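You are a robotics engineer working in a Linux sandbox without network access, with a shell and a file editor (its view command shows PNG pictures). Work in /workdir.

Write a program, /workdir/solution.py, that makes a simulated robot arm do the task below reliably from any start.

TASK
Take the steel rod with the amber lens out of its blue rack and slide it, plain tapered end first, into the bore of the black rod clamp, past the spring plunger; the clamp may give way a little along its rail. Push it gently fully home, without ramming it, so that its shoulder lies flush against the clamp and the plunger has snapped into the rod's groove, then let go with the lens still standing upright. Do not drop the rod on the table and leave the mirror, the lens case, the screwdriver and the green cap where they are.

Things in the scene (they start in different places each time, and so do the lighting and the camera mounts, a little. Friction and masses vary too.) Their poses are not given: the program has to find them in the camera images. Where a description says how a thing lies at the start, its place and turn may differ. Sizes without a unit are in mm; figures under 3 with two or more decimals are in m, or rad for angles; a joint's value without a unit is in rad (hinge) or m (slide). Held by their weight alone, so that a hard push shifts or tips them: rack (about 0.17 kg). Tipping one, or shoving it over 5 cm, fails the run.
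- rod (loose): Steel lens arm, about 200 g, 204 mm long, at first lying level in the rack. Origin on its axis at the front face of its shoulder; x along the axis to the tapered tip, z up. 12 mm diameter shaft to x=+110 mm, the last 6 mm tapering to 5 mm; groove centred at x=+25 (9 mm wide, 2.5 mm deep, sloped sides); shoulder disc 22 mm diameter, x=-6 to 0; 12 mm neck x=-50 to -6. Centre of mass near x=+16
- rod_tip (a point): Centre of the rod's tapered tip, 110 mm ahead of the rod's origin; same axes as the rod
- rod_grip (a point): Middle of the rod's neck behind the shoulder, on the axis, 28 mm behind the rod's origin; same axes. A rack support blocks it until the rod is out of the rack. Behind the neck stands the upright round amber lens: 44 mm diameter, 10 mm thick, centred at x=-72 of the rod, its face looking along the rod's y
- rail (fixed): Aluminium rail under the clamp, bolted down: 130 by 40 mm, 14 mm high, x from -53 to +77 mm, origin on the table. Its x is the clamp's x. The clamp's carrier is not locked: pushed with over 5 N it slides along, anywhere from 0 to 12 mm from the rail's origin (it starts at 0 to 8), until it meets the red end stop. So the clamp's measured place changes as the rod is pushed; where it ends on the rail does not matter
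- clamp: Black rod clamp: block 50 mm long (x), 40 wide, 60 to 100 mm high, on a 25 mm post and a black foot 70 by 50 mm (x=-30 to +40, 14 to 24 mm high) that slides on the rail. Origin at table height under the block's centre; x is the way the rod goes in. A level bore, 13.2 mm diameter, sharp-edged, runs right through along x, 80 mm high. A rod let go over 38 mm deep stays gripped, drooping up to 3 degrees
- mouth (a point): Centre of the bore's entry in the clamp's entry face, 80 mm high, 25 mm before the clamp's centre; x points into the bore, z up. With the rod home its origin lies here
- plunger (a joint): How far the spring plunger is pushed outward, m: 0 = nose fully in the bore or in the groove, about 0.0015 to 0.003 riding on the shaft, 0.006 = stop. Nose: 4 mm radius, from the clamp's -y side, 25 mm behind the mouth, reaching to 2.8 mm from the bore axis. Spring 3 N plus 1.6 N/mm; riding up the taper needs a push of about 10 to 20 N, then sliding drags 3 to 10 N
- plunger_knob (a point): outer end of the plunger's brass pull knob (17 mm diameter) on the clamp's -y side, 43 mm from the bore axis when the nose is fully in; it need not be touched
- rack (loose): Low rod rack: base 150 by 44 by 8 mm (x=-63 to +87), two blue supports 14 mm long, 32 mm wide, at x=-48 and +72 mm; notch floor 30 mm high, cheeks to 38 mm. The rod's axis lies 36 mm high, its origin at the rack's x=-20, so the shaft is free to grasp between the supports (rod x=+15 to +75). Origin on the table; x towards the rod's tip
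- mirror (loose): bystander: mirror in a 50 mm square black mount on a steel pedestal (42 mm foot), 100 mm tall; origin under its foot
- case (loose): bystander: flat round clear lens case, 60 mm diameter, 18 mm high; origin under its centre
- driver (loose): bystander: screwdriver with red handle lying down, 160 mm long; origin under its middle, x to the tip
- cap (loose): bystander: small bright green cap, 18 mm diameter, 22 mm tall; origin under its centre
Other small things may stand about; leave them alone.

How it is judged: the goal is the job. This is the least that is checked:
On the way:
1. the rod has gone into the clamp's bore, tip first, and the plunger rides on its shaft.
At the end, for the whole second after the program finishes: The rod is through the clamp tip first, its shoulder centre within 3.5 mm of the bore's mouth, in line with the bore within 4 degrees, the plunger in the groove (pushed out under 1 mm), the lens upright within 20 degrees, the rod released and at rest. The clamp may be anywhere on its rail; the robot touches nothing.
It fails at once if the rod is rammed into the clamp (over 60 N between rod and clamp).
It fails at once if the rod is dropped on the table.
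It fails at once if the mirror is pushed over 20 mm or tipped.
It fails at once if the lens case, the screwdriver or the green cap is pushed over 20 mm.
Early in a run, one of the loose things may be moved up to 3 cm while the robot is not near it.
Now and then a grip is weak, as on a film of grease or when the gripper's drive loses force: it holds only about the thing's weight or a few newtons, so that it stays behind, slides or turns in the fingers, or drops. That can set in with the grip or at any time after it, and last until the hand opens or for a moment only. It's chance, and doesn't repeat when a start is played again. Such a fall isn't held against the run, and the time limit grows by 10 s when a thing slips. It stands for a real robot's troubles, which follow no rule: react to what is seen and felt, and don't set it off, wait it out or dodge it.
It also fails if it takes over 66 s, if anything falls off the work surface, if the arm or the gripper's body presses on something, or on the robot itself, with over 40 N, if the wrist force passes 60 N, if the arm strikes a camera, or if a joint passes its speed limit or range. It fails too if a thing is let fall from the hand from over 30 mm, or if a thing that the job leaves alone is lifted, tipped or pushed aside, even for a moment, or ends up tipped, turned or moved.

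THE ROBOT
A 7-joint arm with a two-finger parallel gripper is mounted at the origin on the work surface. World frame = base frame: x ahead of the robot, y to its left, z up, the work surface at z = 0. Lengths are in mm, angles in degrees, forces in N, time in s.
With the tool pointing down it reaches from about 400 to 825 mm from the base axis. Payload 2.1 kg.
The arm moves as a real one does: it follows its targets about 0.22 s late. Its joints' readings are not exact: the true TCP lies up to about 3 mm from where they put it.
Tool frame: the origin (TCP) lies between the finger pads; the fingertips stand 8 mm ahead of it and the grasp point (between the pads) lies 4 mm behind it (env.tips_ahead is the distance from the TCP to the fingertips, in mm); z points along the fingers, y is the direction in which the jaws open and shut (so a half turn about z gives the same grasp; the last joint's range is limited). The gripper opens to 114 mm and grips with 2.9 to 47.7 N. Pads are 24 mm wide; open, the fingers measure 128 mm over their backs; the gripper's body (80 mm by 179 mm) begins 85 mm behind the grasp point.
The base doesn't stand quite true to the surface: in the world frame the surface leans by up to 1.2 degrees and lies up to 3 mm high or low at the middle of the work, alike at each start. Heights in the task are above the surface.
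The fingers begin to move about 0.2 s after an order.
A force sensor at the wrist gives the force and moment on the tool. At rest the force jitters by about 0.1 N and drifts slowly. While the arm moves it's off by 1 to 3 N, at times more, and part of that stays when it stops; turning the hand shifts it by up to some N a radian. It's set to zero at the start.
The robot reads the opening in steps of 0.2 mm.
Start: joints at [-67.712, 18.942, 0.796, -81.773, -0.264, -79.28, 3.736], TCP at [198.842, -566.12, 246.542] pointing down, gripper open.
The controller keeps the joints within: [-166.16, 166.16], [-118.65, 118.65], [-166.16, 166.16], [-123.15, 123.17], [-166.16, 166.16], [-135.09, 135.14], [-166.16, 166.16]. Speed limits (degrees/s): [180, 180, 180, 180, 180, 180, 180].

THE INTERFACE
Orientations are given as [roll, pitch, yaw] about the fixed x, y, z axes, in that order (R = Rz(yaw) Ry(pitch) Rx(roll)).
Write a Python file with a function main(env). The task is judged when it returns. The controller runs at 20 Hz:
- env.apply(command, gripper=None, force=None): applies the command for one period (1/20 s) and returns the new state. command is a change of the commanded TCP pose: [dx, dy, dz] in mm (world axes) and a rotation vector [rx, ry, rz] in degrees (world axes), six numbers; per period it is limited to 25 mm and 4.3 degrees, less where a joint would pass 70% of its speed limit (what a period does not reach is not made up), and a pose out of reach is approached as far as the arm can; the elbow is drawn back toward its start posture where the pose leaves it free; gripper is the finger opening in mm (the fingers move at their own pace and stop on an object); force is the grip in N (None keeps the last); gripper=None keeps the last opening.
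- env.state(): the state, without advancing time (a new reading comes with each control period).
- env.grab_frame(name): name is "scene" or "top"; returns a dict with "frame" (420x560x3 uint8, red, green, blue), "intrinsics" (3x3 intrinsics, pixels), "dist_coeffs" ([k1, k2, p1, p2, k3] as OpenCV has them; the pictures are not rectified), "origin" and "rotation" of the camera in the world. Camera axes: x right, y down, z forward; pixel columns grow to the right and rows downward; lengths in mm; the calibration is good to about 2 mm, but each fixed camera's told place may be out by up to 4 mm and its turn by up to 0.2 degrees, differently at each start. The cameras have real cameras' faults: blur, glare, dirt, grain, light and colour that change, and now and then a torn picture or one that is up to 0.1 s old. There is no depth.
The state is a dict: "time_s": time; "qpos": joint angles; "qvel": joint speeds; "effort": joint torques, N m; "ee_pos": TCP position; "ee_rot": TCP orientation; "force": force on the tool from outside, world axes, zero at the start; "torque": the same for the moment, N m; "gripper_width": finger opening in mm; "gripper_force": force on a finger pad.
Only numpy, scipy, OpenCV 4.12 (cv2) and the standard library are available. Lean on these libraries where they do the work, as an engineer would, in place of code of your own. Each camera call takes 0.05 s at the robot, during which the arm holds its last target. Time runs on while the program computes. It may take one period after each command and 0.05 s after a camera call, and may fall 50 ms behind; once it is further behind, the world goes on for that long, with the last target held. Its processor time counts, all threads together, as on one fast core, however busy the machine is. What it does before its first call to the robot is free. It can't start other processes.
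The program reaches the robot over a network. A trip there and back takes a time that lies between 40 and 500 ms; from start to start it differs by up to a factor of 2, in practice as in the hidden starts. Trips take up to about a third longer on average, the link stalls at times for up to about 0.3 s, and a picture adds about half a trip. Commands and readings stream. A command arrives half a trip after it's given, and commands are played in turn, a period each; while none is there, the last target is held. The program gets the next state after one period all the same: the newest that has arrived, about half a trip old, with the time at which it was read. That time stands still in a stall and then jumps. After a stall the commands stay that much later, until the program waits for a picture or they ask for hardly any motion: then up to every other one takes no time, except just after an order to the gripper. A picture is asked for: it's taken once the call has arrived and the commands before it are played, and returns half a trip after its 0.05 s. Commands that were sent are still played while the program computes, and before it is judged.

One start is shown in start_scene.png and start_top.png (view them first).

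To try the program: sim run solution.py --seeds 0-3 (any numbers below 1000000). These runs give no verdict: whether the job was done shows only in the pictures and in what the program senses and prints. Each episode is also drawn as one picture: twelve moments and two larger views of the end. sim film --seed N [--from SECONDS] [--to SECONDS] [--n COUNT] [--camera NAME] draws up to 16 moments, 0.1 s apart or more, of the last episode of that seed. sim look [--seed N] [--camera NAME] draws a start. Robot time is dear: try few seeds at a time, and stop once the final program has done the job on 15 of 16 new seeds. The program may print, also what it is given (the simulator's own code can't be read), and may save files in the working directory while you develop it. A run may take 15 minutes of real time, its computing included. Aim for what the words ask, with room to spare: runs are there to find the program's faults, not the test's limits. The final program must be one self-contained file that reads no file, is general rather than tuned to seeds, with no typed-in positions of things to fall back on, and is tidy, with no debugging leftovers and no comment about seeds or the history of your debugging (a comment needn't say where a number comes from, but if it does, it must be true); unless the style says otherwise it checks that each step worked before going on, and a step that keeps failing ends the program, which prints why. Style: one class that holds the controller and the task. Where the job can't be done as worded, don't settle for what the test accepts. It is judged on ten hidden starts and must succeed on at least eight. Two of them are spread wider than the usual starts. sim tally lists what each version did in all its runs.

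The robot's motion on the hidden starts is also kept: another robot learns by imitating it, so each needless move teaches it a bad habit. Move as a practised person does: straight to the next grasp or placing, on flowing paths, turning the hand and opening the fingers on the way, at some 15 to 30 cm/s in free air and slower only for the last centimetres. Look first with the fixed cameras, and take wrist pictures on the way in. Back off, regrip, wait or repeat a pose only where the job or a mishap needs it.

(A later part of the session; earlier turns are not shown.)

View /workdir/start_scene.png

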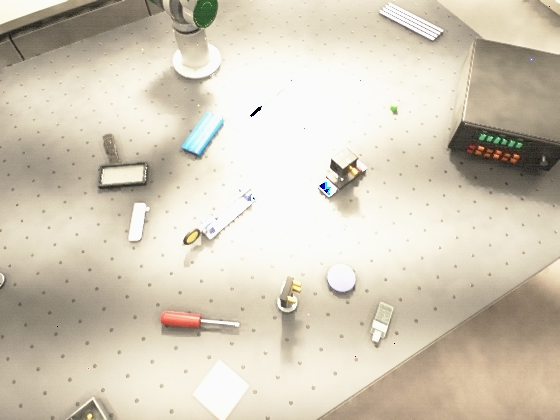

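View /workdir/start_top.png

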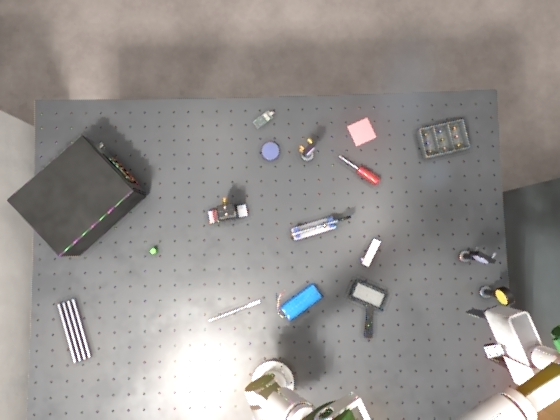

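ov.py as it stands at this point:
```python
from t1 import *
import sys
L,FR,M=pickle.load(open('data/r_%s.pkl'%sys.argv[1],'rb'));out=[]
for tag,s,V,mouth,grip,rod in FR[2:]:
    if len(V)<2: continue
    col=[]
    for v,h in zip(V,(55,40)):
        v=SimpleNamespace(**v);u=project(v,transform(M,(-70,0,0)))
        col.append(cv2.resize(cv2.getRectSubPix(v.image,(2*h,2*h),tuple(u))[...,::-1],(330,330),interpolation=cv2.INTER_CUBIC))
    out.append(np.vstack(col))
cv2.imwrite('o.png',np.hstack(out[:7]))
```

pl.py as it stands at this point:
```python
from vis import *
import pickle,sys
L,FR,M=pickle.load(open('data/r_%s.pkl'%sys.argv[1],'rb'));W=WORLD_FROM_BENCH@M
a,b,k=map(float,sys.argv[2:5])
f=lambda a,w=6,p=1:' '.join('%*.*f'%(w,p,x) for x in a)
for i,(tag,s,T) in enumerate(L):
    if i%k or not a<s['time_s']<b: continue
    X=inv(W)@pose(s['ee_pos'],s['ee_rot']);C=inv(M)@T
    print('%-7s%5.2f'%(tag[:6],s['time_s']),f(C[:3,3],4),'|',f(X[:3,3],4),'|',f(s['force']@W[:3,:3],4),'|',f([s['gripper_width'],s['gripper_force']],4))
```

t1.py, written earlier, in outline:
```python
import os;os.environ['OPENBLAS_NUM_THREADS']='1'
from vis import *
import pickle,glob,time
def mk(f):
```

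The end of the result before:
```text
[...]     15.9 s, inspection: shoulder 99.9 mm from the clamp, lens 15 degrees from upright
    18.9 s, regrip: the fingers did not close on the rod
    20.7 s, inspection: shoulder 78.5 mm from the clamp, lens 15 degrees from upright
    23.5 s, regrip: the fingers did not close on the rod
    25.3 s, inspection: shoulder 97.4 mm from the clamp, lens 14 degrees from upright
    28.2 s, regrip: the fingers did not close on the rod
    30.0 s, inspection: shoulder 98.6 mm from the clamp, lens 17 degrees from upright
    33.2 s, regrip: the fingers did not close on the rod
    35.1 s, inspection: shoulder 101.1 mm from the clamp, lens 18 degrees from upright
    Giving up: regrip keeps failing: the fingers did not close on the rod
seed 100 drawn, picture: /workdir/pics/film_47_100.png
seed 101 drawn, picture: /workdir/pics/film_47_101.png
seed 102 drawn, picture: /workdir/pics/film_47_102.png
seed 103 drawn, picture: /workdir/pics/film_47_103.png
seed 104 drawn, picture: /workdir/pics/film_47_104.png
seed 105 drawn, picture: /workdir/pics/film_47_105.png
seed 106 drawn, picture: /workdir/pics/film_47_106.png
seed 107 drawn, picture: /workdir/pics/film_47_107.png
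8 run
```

```bash
cd /workdir; sim film --seed 107 --from 6 --to 15 --n 16 | tee f.txt; cp $(grep -o '/workdir/pics/[^ ]*png' f.txt|head -1) o.png
```

View /workdir/o.png

View /workdir/pics/film_47_107.png

```text
picture: /workdir/pics/part_0_107.png
```

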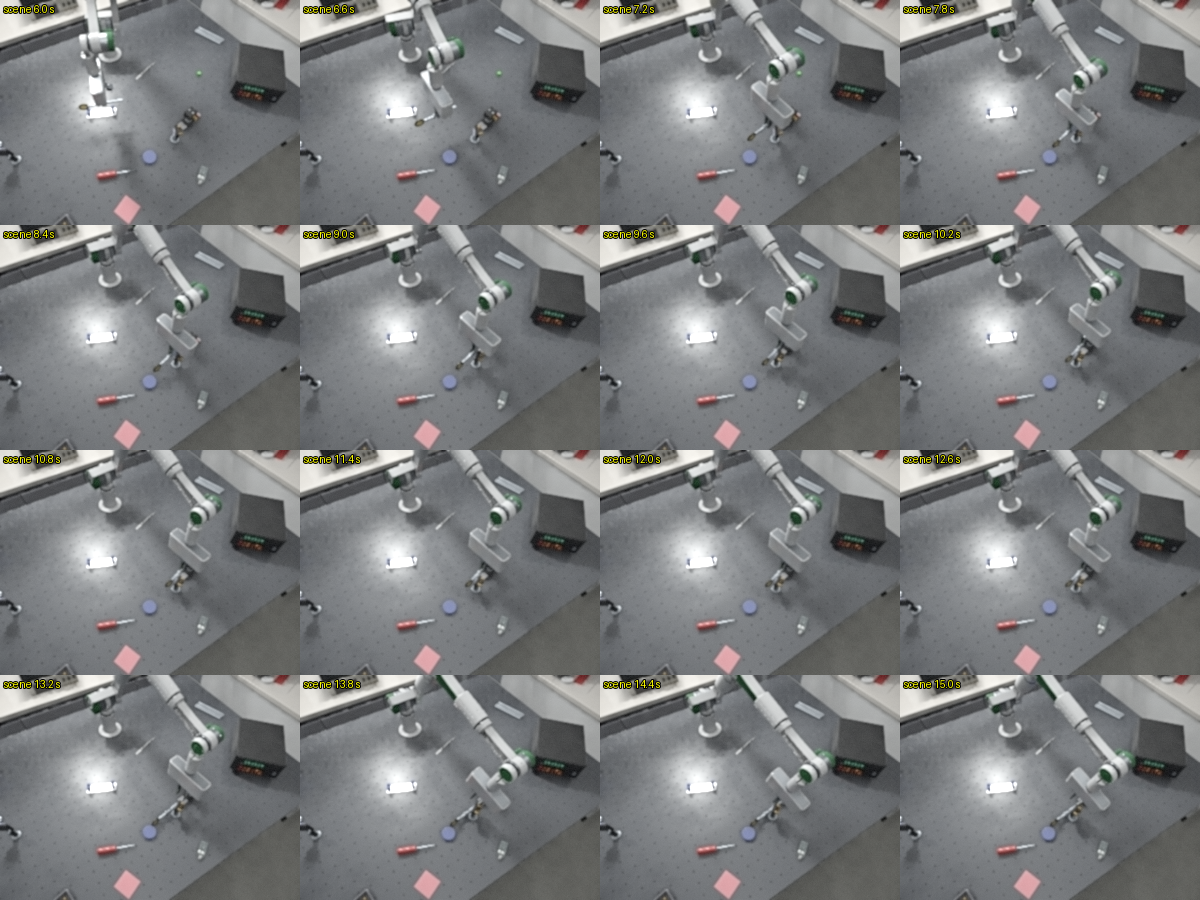

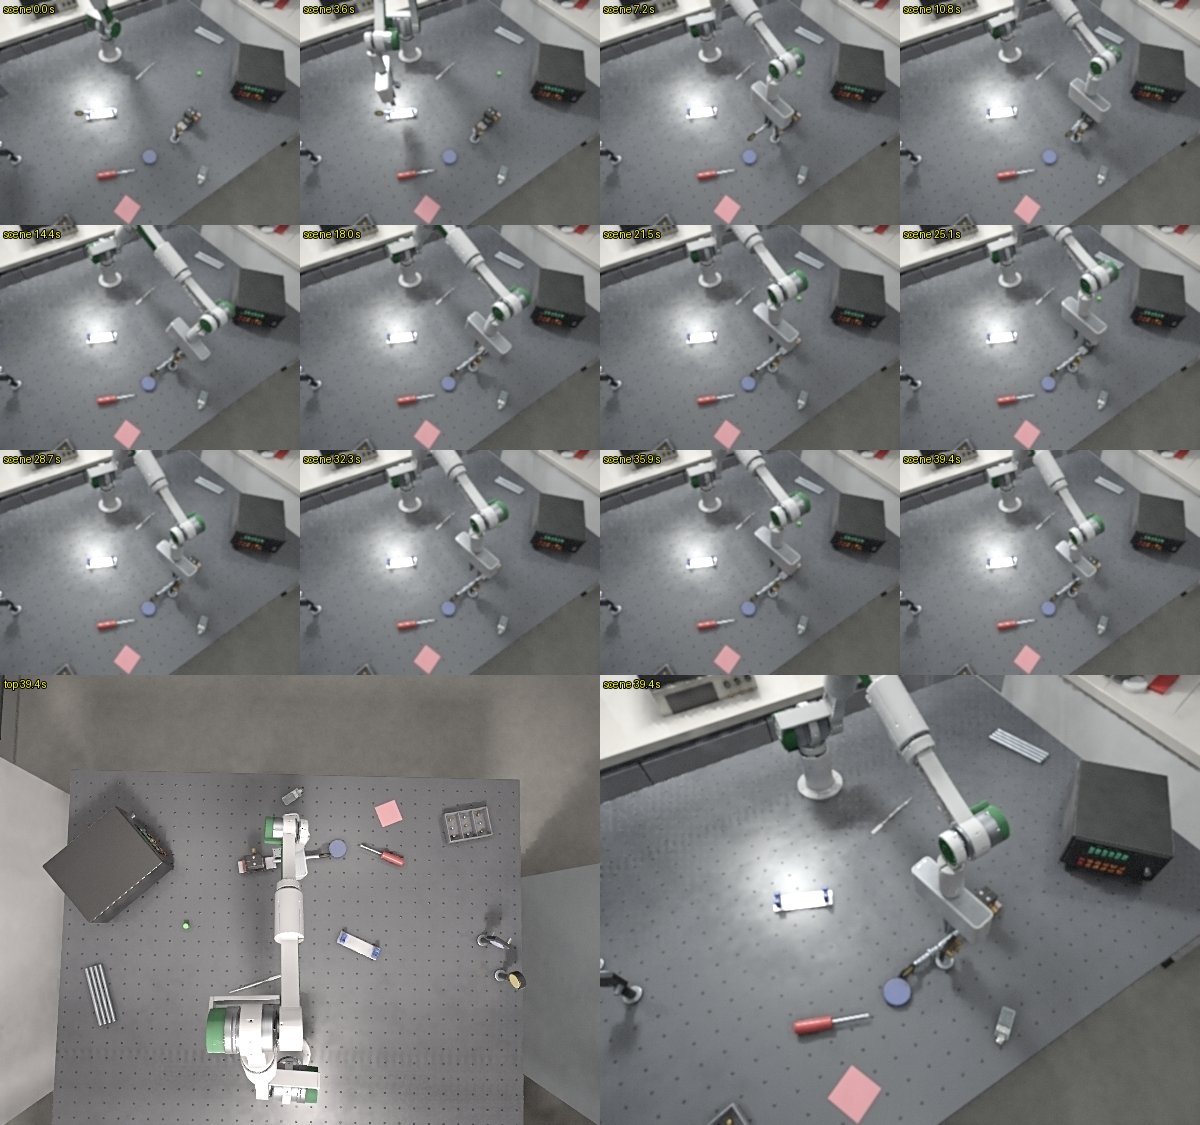

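```bash
cd /workdir; sim film --seed 107 --from 7.8 --to 13.3 --n 16 | tee f.txt; cp $(grep -o '/workdir/pics/[^ ]*png' f.txt|head -1) a.png; python3 -c "
import cv2,numpy as np
a=cv2.imread('a.png');T=[cv2.resize(a[r*225+80:r*225+170,c*300+135:c*300+225],None,fx=5,fy=5,interpolation=cv2.INTER_CUBIC) for r in range(4) for c in range(4)]
T=[T[i] for i in(0,2,3,4,5,6,7,8,12,13,14,15)]
cv2.imwrite('a.png',np.vstack([np.hstack(T[i:i+4]) for i in(0,4,8)]))"
cat vis.py ctl.py dev.py > e.py; sim run e.py --seeds 107 | tee f.txt; n=$(grep -o 'r_[0-9]*.pkl' f.txt|tr -dc 0-9); python3 ov.py $n; python3 pl.py $n 7 11 3
```

View /workdir/a.png

View /workdir/o.png

```text
picture: /workdir/pics/part_1_107.png
seed 107: ran (38.49 s, 5.72 s of it while the program computed)
  peaks (forces smoothed over 0.04 s; joint_speed as a share of its limit): {'wrist_N': 14.43, 'joint_speed': 0.37}
  printed:
      0.2 survey 0.20 0.25 -4.11
    4.5 s, carry: the grip has gone weak
      6.9 see 0.00 0.22
      8.5 see 27.00 0.22
      16.3 see 0.00 0.23
      16.3 slip 0.57 3.42 9.60
    16.3 s, hold: the rod has moved in the fingers
      18.1 see 65.00 0.35
      18.1 grip 18.67 0.43 -14.87 -1.85 -1.28 46.04
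      21.0 see 0.00 0.27
      21.0 slip 0.84 3.12 -4.85
      22.4 clamp 4.74 7.89 0.00
      22.4 see 67.00 0.28
      22.4 inbore -100.48 -101.95 4.98 -5.37 -1.68
    22.4 s, entry: the tip has not gone into the bore
      26.5 see 65.00 0.37
      26.5 grip 16.94 0.45 -20.50 -1.21 -2.42 47.13
      29.6 see 0.00 0.28
      29.6 slip -0.47 4.35 -6.11
      31.6 clamp 2.30 7.89 0.05
      31.6 see 0.00 0.23
      31.6 inbore -46.45 -44.81 3.49 -4.61 -0.97
      35.4 seat 9.26 7.89
      37.1 clamp 0.00 0.00 0.09
      37.1 see 0.00 0.23
      37.1 inbore -0.40 0.00 0.32 -0.88 5.35
    The rod is home: shoulder 0.4 mm from the clamp, lens 5 degrees from upright
    data/r_97636.pkl survey 0.0 approach 0.2 pick 2.8 carry 4.2 recover 6.5 pick 11.0 carry 12.5 enter 15.2 measure_grip 16.3 enter 20.5 let_go 22.1 measure_grip 24.9 enter 29.1 let_go 31.4 seat 32.2 inspect 36.9
seed 107 drawn, picture: /workdir/pics/film_48_107.png
1 run
recove  7.14 -278.1 331.1 52.5 | -283.4 333.9 48.1 |  0.2  0.1 -0.1 | 38.1  0.0
recove  7.29 -260.1 321.1 61.1 | -282.0 333.1 50.5 |  0.2  0.1 -0.1 | 38.1  0.0
recove  7.44 -231.7 305.3 74.8 | -274.8 329.1 56.7 | -1.4  1.0 -0.2 | 38.1  0.0
recove  7.59 -197.0 286.0 91.4 | -250.2 314.5 67.1 | -0.6  0.1 -0.5 | 38.1  0.0
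recove  7.74 -161.3 266.1 108.6 | -219.2 296.4 81.6 |  0.8  0.2 -0.5 | 38.1  0.0
recove  7.89 -129.8 248.6 123.8 | -184.0 276.1 98.0 |  0.0 -0.8 -0.3 | 38.1  0.0
recove  8.04 -107.0 236.0 134.7 | -148.6 256.5 114.1 | -0.2  0.4 -0.2 | 38.1  0.0
recove  8.19 -96.5 230.1 139.8 | -121.1 242.1 127.3 | -0.5 -0.4 -0.4 | 38.1  0.0
recove  9.84 -98.9 231.5 138.4 | -96.4 229.7 140.1 |  0.2 -0.1 -0.1 | 38.1  0.0
recove  9.99 -113.7 240.3 130.0 | -97.6 230.1 140.0 |  0.6 -0.5 -0.3 | 38.1  0.0
recove 10.14 -139.1 255.3 115.7 | -106.4 233.4 136.3 | -0.1 -0.5 -0.7 | 38.1  0.0
recove 10.29 -171.4 274.4 97.5 | -124.6 244.9 124.8 | -0.0 -0.1  0.2 | 38.1  0.0
recove 10.44 -206.3 295.0 77.8 | -152.6 261.5 108.7 |  0.0  0.6 -0.2 | 38.1  0.0
recove 10.59 -238.7 314.2 59.5 | -185.5 280.8 90.2 | -0.4 -0.4 -0.7 | 38.1  0.0
recove 10.74 -264.2 329.3 45.2 | -218.7 300.6 71.5 | -0.2  0.4  0.6 | 38.1  0.0
recove 10.89 -279.1 338.1 36.7 | -247.9 318.4 55.1 | -0.4 -0.4  0.7 | 38.1  0.0
```

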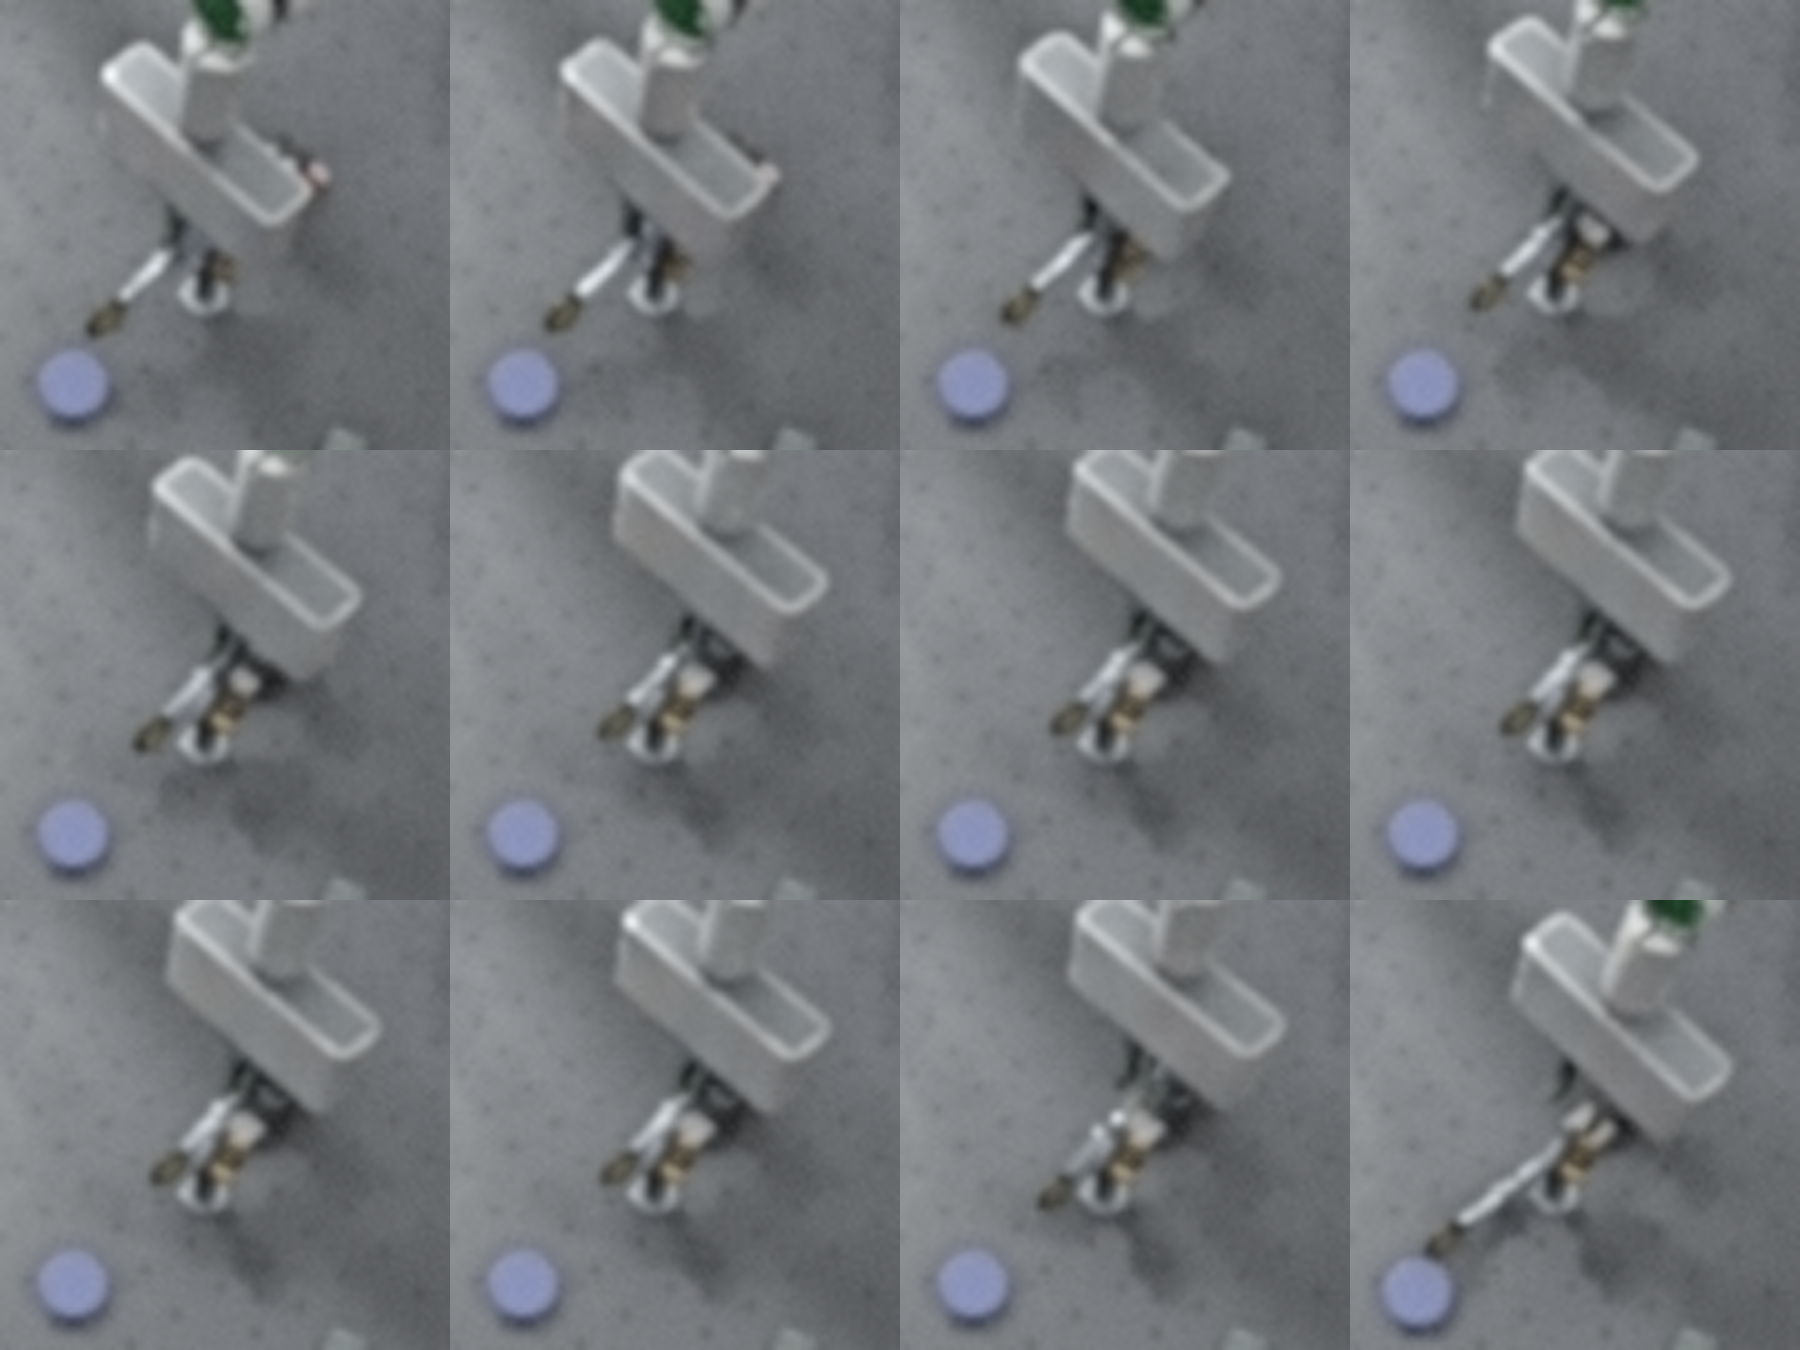

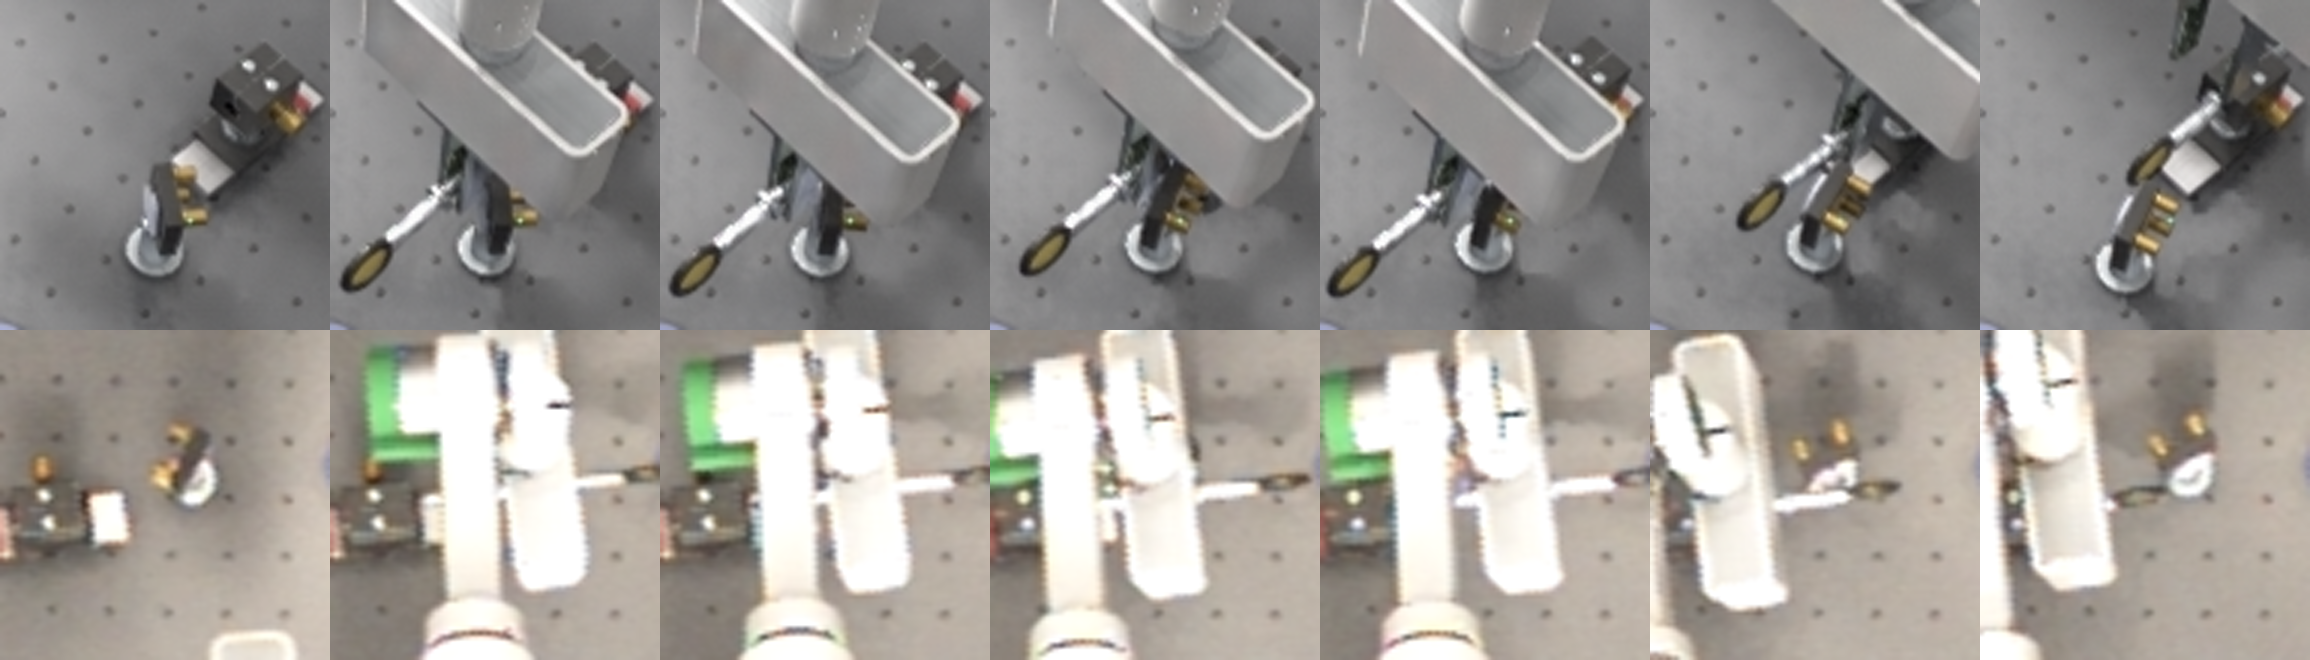

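```bash
cd /workdir; sim tally; cat > t9.py <<'E'
from t1 import *
MIR=[solid(21,21,(0,7),2),solid(12,12,(7,50),2),solid(6,25,(50,100))]+[solid((10,28),y,z,0) for y,z in(((12,22),(87,97)),((-22,-12),(87,97)),((-22,-12),(53,63)))]
MC=[((20,17,95),AMBER),((20,-17,95),AMBER)];out=[]
for fn in sorted(glob.glob('data/r_*'),key=os.path.getmtime):
    L,FR,M=pickle.load(open(fn,'rb'))
    mkv=lambda V:[SimpleNamespace(**{**v,'image':v['image'].astype('f4')},layers={}) for v in V]
    V=mkv(FR[0][2]);r=find(V,MIR,MC,0);P=transform(inv(M)@r.pose,[(0,0,0)]+[(x,y,0) for x in(-6,6) for y in(-25,25)]+[(28,22,0),(28,-22,0)])
    print(fn[7:-4],M[:2,3].round(),r.pose[:2,3].round(),'%.2f'%r.score,P[0,:2].round(),P[abs(P[:,1]).argmin(),:2].round(),end=' | ')
    out.append(np.vstack([draw(v,MIR,r,30,(0,0,50)) for v in V]))
    f=[f for f in FR if f[0]=='enter']
    if f:
        tag,s,V,mouth,grip,rod=f[-1];V=mkv(V);H=inv(WORLD_FROM_BENCH)@pose(s['ee_pos'],s['ee_rot']);sc=[(HAND,H)]
        for p in(0,8,-8,14,-14,22,-22):
            T=H@pose(rpy=(0,p,0))@inv(grip);w=fit(V,ROD,T,(3,1,1.5,9,1.5,.5,0),screens=sc,pivot=20)
            a=(w.score+lens_score(V,w.pose,sc))/2;b=lens_score(V[:1],w.pose,sc);m=(transform(w.pose,(-72,0,0))-transform(T,(-72,0,0)))@M[:3,:3]
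            print('%.2f/%.2f'%(a,b) if abs(m[0])<5 and abs(m[2])<7 else '    -    ',end=' ')
    print()
cv2.imwrite('o.png',np.hstack(out[-4:]))
E
python3 t9.py
```

View /workdir/o.png

```text
versions 1-2: 16 runs
version 3, e.py: 1 runs, on seeds 3; peak wrist force 9 N, highest fall 0 mm, largest shift of a thing to be left alone 5 mm
version 4, e.py: 3 runs, on seeds 0-2; peak wrist force 32 N, highest fall 0 mm, largest shift of a thing to be left alone 5 mm
version 5, e_shallow.py: 1 runs, on seeds 4; peak wrist force 13 N, highest fall 5 mm, largest shift of a thing to be left alone 1 mm
version 6, e_drop.py: 1 runs, on seeds 6; peak wrist force 13 N, highest fall 81 mm, largest shift of a thing to be left alone 29 mm
version 7, e_miss.py: 1 runs, on seeds 5; peak wrist force 20 N, highest fall 0 mm, largest shift of a thing to be left alone 5 mm
version 8, e.py: 8 runs, on seeds 7-14; peak wrist force 20 N, highest fall 0 mm, largest shift of a thing to be left alone 9 mm
version 9, e_moved.py: 2 runs, on seeds 15-16; peak wrist force 35 N, highest fall 0 mm, largest shift of a thing to be left alone 2 mm
version 10, e_drop2.py: 2 runs, on seeds 17-18; peak wrist force 16 N, highest fall 31 mm, largest shift of a thing to be left alone 9 mm
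version 11, e_drop2.py: 3 runs, on seeds 17,19-20; peak wrist force 17 N, highest fall 31 mm, largest shift of a thing to be left alone 19 mm
version 12, e_moved.py: 1 runs, on seeds 15; peak wrist force 18 N, highest fall 0 mm, largest shift of a thing to be left alone 2 mm
version 13, solution.py as it stands: 8 runs, on seeds 100-107; peak wrist force 15 N, highest fall 10 mm, largest shift of a thing to be left alone 25 mm
version 14, e.py: 1 runs, on seeds 107; peak wrist force 14 N, highest fall 0 mm, largest shift of a thing to be left alone 16 mm
98803 [517. 187.] [730.  30.] 0.21 [ -75. -253.] [ -54. -239.] | 0.37/0.39 0.24/0.28     -         -     0.22/0.04     -         -     
96493 [466.  98.] [ 767. -103.] 0.17 [-107. -345.] [-105. -320.] | 0.34/0.44     -         -         -     0.15/0.01     -         -     
97130 [529. 154.] [ 721. -101.] 0.19 [-303. -102.] [-280.  -89.] | 0.30/0.23     -         -         -         -         -         -     
100349 [546. 159.] [698.  98.] 0.19 [ -15. -163.] [  -2. -141.] | 
99150 [525. 214.] [ 670. -105.] 0.17 [-305. -172.] [-294. -149.] | 0.31/0.37 0.20/0.09     -         -     0.20/0.13 0.10/0.04     -     
99900 [496. 219.] [ 746. -119.] 0.19 [-294. -301.] [-293. -275.] | 
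100019 [490.  55.] [668. -98.] 0.19 [-106. -210.] [-105. -184.] | 0.40/0.42     -         -         -         -         -         -     
98517 [493. 223.] [748.   5.] 0.20 [-266. -203.] [-242. -194.] | 0.29/0.36     -         -     0.21/0.12     -         -     0.13/0.03 
96590 [569.  84.] [722. -62.] 0.18 [-113. -179.] [ -99. -157.] | 0.32/0.32     -         -     0.15/0.10 0.21/0.03     -         -     
96455 [447.   4.] [709. 110.] 0.20 [  54. -277.] [  74. -261.] | 0.38/0.49     -         -         -     0.17/0.17     -     0.08/0.05 
97178 [457.  27.] [ 709. -147.] 0.17 [ -86. -295.] [ -76. -271.] | 0.33/0.39     -         -         -         -     0.10/0.06 0.08/0.07 
100268 [551.  46.] [739.  58.] 0.18 [  53. -181.] [  67. -159.] | 0.33/0.38     -         -         -         -         -         -     
96680 [556.  43.] [ 702. -167.] 0.19 [-182. -180.] [-169. -157.] | 0.30/0.41     -     0.17/0.21 0.14/0.13 0.13/0.03 0.14/0.12     -     
96730 [514. 161.] [717. -86.] 0.15 [-291. -135.] [-273. -117.] | 0.29/0.27     -     0.24/0.23 0.17/0.16     -         -     0.18/0.07 
97392 [435. 221.] [ 720. -122.] 0.19 [-310. -321.] [-306. -295.] | 0.23/0.35     -         -         -         -         -         -     
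99738 [460. 172.] [ 736. -100.] 0.16 [-182. -342.] [-159. -330.] | 0.31/0.33     -         -     0.18/0.08     -         -         -     
97081 [582. 114.] [736.  63.] 0.21 [ -36. -158.] [ -60. -149.] | 0.36/0.51     -         -         -         -         -     0.16/0.12 
96837 [561.  30.] [753.   8.] 0.19 [ -25. -191.] [  -9. -171.] | 0.29/0.35 0.17/0.10     -     0.15/0.02 0.17/0.14     -         -     
100096 [507. 203.] [749.  96.] 0.19 [ -30. -263.] [ -20. -239.] | 0.30/0.40     -         -         -         -         -         -     
97399 [469.  78.] [ 698. -165.] 0.20 [-160. -293.] [-161. -267.] | 0.31/0.37     -         -         -     0.17/0.03     -         -     
97636 [650.  96.] [689.   8.] 0.21 [-93. -22.] [-85.   2.] | 0.28/0.30 0.14/0.18     -     0.12/0.13 0.23/0.27     -         -
```

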